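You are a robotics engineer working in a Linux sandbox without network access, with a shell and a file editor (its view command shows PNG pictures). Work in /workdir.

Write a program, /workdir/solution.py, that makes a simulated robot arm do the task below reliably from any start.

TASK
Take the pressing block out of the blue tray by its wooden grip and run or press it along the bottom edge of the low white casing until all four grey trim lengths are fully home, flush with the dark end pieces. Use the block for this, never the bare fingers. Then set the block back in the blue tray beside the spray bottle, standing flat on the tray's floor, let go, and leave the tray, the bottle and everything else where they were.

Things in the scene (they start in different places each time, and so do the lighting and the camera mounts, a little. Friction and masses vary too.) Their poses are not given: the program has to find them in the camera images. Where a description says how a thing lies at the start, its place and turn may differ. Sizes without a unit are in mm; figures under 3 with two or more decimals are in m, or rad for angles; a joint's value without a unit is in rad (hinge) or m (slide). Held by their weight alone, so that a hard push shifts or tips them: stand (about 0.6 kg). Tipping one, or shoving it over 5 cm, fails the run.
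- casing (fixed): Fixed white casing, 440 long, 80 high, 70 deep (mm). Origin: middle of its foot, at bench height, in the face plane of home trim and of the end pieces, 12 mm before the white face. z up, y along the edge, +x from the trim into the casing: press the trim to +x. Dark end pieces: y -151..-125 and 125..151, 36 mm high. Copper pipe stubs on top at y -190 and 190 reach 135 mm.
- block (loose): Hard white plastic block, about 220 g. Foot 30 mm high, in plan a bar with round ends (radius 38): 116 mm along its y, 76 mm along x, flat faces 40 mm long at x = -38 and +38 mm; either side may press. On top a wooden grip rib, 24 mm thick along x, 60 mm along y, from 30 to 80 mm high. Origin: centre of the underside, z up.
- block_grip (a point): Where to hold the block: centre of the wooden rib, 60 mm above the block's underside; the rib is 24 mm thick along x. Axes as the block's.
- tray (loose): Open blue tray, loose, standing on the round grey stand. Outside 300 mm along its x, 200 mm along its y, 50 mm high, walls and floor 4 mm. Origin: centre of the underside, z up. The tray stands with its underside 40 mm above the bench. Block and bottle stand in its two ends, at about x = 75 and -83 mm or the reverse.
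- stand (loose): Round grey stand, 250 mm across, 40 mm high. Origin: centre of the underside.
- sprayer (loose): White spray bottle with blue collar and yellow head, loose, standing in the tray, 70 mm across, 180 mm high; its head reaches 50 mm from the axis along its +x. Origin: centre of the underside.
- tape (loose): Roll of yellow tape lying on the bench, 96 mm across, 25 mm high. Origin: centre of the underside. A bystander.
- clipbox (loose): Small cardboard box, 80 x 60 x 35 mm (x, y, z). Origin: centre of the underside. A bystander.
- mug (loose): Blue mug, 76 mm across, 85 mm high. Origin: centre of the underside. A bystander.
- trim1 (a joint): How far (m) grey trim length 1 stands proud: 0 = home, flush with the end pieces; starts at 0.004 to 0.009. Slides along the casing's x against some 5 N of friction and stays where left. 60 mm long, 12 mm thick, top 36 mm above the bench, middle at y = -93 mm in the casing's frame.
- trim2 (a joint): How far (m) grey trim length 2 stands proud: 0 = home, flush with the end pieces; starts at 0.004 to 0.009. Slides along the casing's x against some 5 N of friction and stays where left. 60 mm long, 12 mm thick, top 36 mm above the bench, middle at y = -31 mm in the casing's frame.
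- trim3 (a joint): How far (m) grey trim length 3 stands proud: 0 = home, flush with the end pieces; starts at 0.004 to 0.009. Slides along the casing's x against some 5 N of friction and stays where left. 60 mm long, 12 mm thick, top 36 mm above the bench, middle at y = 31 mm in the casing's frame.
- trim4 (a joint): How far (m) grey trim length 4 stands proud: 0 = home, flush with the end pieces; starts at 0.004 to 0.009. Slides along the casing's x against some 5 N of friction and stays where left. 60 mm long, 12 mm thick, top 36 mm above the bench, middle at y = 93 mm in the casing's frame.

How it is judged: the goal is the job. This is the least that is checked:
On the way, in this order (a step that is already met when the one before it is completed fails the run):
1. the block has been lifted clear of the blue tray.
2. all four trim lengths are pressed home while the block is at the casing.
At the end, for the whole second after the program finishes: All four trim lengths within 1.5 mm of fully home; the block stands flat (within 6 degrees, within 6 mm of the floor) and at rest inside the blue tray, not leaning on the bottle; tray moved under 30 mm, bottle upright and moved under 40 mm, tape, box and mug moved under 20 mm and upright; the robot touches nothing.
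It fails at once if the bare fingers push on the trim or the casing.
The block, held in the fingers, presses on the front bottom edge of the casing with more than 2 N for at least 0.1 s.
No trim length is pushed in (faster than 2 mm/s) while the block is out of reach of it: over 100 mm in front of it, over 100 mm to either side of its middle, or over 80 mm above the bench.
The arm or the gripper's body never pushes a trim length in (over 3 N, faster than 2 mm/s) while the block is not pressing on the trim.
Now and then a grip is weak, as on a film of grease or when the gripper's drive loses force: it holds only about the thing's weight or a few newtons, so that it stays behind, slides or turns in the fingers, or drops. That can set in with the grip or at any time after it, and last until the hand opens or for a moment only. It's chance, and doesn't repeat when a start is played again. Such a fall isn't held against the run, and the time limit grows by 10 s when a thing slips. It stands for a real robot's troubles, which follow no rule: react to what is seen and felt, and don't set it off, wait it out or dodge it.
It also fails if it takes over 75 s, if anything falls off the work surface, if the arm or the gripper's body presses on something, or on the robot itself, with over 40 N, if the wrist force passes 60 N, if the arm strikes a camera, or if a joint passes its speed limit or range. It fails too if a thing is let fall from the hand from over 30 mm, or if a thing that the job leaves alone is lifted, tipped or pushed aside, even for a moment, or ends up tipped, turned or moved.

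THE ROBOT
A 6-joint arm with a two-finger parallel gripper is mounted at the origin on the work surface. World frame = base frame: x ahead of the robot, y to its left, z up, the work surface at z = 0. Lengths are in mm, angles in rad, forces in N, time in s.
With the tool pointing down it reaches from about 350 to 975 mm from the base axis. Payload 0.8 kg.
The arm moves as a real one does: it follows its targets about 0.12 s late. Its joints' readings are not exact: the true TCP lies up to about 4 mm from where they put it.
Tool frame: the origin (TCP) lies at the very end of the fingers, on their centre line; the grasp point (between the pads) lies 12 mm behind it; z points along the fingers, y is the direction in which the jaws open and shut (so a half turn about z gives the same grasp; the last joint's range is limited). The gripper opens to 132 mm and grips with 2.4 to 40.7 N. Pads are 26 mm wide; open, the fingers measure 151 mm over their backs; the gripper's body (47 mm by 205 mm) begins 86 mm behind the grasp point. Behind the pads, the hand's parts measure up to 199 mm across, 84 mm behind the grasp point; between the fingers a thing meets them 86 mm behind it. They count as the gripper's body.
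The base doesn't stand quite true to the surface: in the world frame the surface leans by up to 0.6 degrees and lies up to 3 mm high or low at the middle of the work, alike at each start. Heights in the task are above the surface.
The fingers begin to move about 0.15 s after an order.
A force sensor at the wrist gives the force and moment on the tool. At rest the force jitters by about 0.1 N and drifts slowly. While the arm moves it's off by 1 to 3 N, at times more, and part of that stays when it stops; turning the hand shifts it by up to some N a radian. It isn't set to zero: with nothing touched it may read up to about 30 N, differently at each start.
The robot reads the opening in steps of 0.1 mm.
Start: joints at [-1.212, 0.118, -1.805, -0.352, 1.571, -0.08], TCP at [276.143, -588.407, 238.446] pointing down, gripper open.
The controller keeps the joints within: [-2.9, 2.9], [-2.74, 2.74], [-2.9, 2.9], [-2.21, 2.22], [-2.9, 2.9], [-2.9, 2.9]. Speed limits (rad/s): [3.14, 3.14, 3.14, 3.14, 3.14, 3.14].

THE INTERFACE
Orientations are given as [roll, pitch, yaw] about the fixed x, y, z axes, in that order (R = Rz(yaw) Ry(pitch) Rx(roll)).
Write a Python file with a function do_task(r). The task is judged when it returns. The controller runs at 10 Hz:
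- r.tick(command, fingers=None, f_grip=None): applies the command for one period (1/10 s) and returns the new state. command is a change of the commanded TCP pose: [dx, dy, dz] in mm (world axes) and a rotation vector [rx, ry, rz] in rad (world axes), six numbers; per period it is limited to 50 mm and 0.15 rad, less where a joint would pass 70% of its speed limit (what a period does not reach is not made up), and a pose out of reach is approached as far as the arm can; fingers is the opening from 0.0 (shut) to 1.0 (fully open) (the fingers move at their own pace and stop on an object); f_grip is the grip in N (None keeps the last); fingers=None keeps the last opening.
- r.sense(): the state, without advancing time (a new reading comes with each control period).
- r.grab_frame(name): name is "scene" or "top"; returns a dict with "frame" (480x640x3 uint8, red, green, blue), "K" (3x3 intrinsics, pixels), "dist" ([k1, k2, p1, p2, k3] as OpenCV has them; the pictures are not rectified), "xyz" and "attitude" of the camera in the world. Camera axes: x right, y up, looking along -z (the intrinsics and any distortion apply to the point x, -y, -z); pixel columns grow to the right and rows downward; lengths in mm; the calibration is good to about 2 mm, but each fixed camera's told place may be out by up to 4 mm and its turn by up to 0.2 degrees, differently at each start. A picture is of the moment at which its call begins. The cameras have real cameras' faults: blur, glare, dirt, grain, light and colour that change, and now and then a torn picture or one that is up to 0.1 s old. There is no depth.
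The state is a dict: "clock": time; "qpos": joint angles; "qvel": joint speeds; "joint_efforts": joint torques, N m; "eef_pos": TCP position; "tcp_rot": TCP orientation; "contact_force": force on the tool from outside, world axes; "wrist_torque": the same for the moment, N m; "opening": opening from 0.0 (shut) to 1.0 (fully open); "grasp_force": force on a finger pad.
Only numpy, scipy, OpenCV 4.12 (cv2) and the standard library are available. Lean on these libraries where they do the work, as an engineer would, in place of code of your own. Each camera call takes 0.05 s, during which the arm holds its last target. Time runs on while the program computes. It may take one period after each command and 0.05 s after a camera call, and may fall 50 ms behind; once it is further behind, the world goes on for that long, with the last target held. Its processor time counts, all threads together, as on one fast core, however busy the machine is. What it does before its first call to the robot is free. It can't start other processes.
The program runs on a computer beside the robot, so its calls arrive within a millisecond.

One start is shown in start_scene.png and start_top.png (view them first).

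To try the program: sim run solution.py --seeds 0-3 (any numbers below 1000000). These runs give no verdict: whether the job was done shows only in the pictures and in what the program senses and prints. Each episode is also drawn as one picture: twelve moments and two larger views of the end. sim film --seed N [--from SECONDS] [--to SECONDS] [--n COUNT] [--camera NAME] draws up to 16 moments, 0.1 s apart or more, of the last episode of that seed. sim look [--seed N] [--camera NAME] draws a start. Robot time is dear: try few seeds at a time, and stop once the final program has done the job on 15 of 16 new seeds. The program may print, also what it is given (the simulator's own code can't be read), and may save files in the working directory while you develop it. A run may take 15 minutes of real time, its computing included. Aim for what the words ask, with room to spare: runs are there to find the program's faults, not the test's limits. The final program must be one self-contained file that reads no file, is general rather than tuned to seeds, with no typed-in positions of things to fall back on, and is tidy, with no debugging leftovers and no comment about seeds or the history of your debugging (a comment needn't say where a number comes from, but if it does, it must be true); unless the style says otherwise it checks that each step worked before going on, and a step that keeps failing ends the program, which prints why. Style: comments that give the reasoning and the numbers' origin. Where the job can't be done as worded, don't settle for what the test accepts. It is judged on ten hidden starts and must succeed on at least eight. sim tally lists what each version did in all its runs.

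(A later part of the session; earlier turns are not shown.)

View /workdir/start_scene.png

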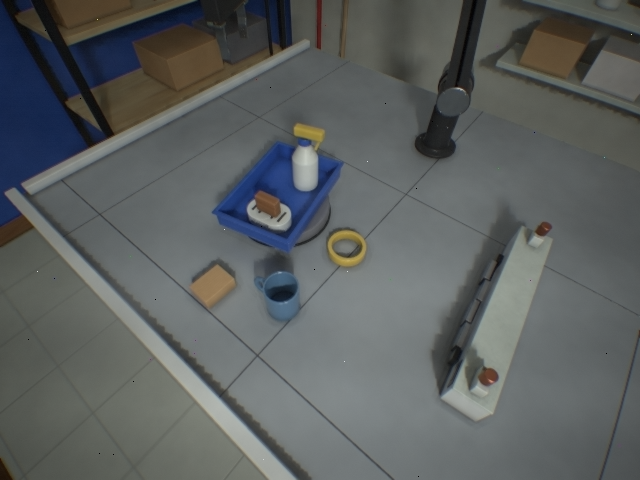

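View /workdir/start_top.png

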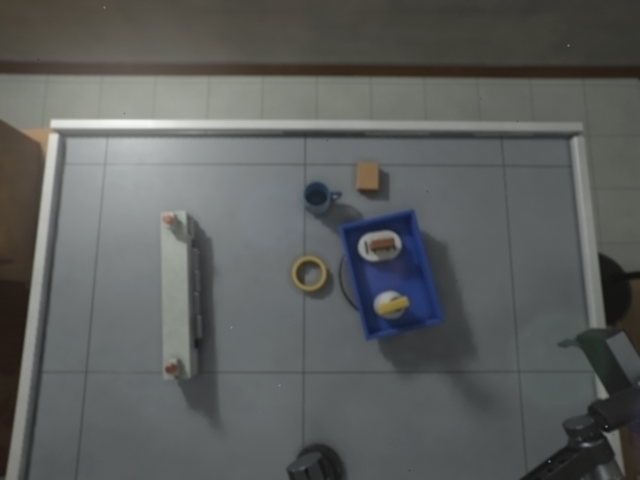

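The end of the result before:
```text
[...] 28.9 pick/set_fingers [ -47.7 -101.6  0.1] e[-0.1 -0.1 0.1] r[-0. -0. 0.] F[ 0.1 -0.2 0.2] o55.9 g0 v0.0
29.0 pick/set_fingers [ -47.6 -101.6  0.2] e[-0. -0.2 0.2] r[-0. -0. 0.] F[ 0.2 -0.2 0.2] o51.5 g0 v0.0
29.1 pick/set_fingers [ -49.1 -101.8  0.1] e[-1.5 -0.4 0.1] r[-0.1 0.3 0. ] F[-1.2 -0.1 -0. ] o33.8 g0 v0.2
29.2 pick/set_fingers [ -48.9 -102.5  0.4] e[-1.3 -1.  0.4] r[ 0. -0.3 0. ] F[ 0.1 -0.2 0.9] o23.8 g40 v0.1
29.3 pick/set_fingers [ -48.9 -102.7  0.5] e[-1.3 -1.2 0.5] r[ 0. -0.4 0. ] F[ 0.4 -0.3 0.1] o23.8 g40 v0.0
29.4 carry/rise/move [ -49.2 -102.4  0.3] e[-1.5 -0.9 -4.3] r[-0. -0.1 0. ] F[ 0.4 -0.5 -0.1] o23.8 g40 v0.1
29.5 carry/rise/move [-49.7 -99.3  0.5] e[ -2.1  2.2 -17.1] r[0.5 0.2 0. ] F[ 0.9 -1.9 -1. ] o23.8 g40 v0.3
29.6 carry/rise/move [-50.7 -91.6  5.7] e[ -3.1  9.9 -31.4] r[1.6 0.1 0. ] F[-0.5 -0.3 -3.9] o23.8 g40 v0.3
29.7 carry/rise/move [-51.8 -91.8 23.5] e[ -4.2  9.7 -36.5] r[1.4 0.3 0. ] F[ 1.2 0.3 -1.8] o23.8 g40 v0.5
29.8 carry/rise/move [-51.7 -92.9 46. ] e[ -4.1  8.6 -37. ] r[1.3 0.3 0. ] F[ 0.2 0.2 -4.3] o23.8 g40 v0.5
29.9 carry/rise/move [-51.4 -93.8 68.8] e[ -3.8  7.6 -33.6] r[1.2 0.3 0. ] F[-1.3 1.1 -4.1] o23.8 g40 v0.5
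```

```bash
cd /workdir; python3 - <<'E'
import pickle,numpy as np
np.set_printoptions(precision=2,suppress=True,linewidth=200)
L,F,K=pickle.load(open('data/log_2.pkl','rb'))
for tag,s,p,Rt,m in L:
    if 13<s['clock']<17.6 and round(s['clock']*10)%2==0: print(round(s['clock'],1),s['joint_efforts'],np.degrees(s['qpos']),s['wrist_torque'],s['contact_force'])
Q=np.array([s['joint_efforts'] for _,s,*_ in L]);print(Q.min(0),Q.max(0))
# fit simple kinematics: numeric Jacobian by regression
q=np.array([s['qpos'] for _,s,*_ in L]);P=np.array([s['eef_pos'] for _,s,*_ in L]);t=np.array([s['clock'] for _,s,*_ in L])
k=(np.linalg.norm(P-P[np.argmin(abs(t-14))],axis=1)<15)
print(np.linalg.lstsq(np.c_[q[k],np.ones(k.sum())],P[k],rcond=None)[0][:6])
E
```

View /workdir/pics/film_14_2.png

```text
13.2 [ 0.93 -9.86 13.69 -3.11  0.11 -0.07] [  13.45   16.86 -118.55  -45.38   89.95   15.51] [ 0.35 -0.03 -0.02] [ -0.6   -3.24 -23.01]
13.4 [ 1.6  -9.89 13.66 -2.9   0.13  0.06] [  13.48   17.03 -118.32  -45.39   90.06   15.48] [ 0.35 -0.04 -0.01] [ -0.69  -3.21 -23.32]
13.6 [  2.34 -10.01  13.7   -2.27   0.32   0.06] [  13.67   17.15 -118.17  -45.36   89.65   15.77] [ 0.11 -0.01 -0.03] [ -1.1   -3.98 -23.09]
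13.8 [ 4.39 -9.66 13.99 -1.66  1.19 -0.01] [  14.05   17.2  -118.07  -45.31   88.78   16.05] [-0.58 -0.01 -0.11] [ -0.97  -7.43 -22.59]
14.0 [  5.64 -10.01  13.93  -1.58   1.57  -0.08] [  14.17   17.27 -117.99  -45.28   89.08   16.18] [-0.87 -0.24 -0.18] [  0.16  -8.48 -22.87]
14.2 [  5.72 -10.02  13.92  -1.61   1.69  -0.1 ] [  14.27   17.32 -117.93  -45.26   89.51   16.24] [-0.95 -0.28 -0.18] [  0.92  -8.63 -22.95]
14.4 [ 6.32 -9.59 14.04 -1.69  1.95 -0.02] [  14.42   17.38 -117.83  -45.19   89.31   16.17] [-1.23 -0.1  -0.07] [ -0.35 -10.1  -22.14]
14.6 [ 7.13 -9.71 14.15 -1.79  2.21  0.04] [  14.53   17.45 -117.76  -45.16   89.1    16.34] [-1.45 -0.13 -0.04] [ -0.41 -11.09 -22.02]
14.8 [ 7.83 -9.76 14.24 -1.97  2.57  0.12] [  14.58   17.52 -117.7   -45.16   89.01   16.48] [-1.69 -0.18  0.  ] [ -0.08 -12.13 -22.15]
15.0 [ 8.28 -9.66 14.22 -2.28  2.65  0.06] [  14.62   17.55 -117.66  -45.16   88.96   16.25] [-1.82 -0.2  -0.03] [ -0.26 -12.87 -22.02]
15.2 [ 8.52 -9.67 14.22 -2.68  2.65  0.09] [  14.68   17.58 -117.64  -45.16   88.82   16.44] [-1.88 -0.21  0.01] [ -0.13 -12.9  -22.03]
15.4 [ 8.72 -9.71 14.15 -3.18  2.68  0.08] [  14.73   17.6  -117.62  -45.17   88.72   16.6 ] [-1.96 -0.22 -0.02] [  0.04 -13.21 -21.72]
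15.6 [ 8.85 -9.62 14.15 -3.41  2.67  0.07] [  14.75   17.62 -117.62  -45.19   88.67   16.71] [-1.99 -0.2  -0.03] [ -0.02 -13.29 -21.67]
15.8 [ 8.88 -9.72 14.14 -3.36  2.67  0.05] [  14.77   17.65 -117.62  -45.25   88.63   16.83] [-1.99 -0.21 -0.03] [  0.03 -13.34 -21.58]
16.0 [ 8.98 -9.58 14.22 -3.41  2.68 -0.03] [  14.78   17.67 -117.62  -45.28   88.61   16.91] [-2.05 -0.18 -0.01] [ -0.07 -13.91 -21.68]
16.2 [ 9.01 -9.57 14.36 -3.42  2.63 -0.05] [  14.79   17.69 -117.62  -45.31   88.59   17.  ] [-2.03 -0.2  -0.03] [ -0.18 -13.82 -21.51]
16.4 [ 9.07 -9.39 14.49 -3.38  2.67 -0.13] [  14.79   17.7  -117.61  -45.32   88.58   16.98] [-2.04 -0.14 -0.05] [ -0.32 -14.05 -20.9 ]
16.6 [ 9.22 -9.28 14.31 -3.35  2.68 -0.21] [  14.79   17.72 -117.59  -45.3    88.58   16.92] [-2.07 -0.04 -0.12] [ -0.67 -14.28 -20.77]
16.8 [ 9.33 -9.36 14.26 -3.44  2.65 -0.23] [  14.79   17.75 -117.57  -45.3    88.58   16.89] [-2.08 -0.05 -0.17] [ -0.81 -14.19 -20.84]
17.0 [ 9.45 -9.3  14.28 -3.47  2.65 -0.25] [  14.78   17.77 -117.57  -45.32   88.58   16.85] [-2.07 -0.04 -0.2 ] [ -0.89 -14.4  -20.72]
17.2 [ 9.58 -9.24 14.34 -3.46  2.65 -0.33] [  14.78   17.8  -117.57  -45.35   88.58   16.82] [-2.08  0.02 -0.23] [ -1.39 -14.37 -20.5 ]
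17.4 [ 9.8  -9.2  14.36 -3.48  2.63 -0.34] [  14.78   17.83 -117.57  -45.38   88.58   16.79] [-2.09  0.   -0.26] [ -1.21 -14.16 -20.54]
17.6 [ 9.39 -9.4  14.3  -3.48  2.65 -0.33] [  14.8    17.84 -117.57  -45.4    88.53   16.78] [-2.09 -0.03 -0.27] [ -0.96 -14.39 -20.81]
[ -4.51 -25.51   4.47  -3.78  -0.32  -0.41] [ 9.8  -2.6  17.37 -0.67  2.7   0.24]
[[-192.17  587.11    2.56]
 [-153.04  -35.46 -613.81]
 [ 547.33  130.3   485.82]
 [-226.72  -53.71 -161.05]
 [ -53.4   223.95   -0.2 ]
 [  -1.04   -0.81   -0.45]]
```

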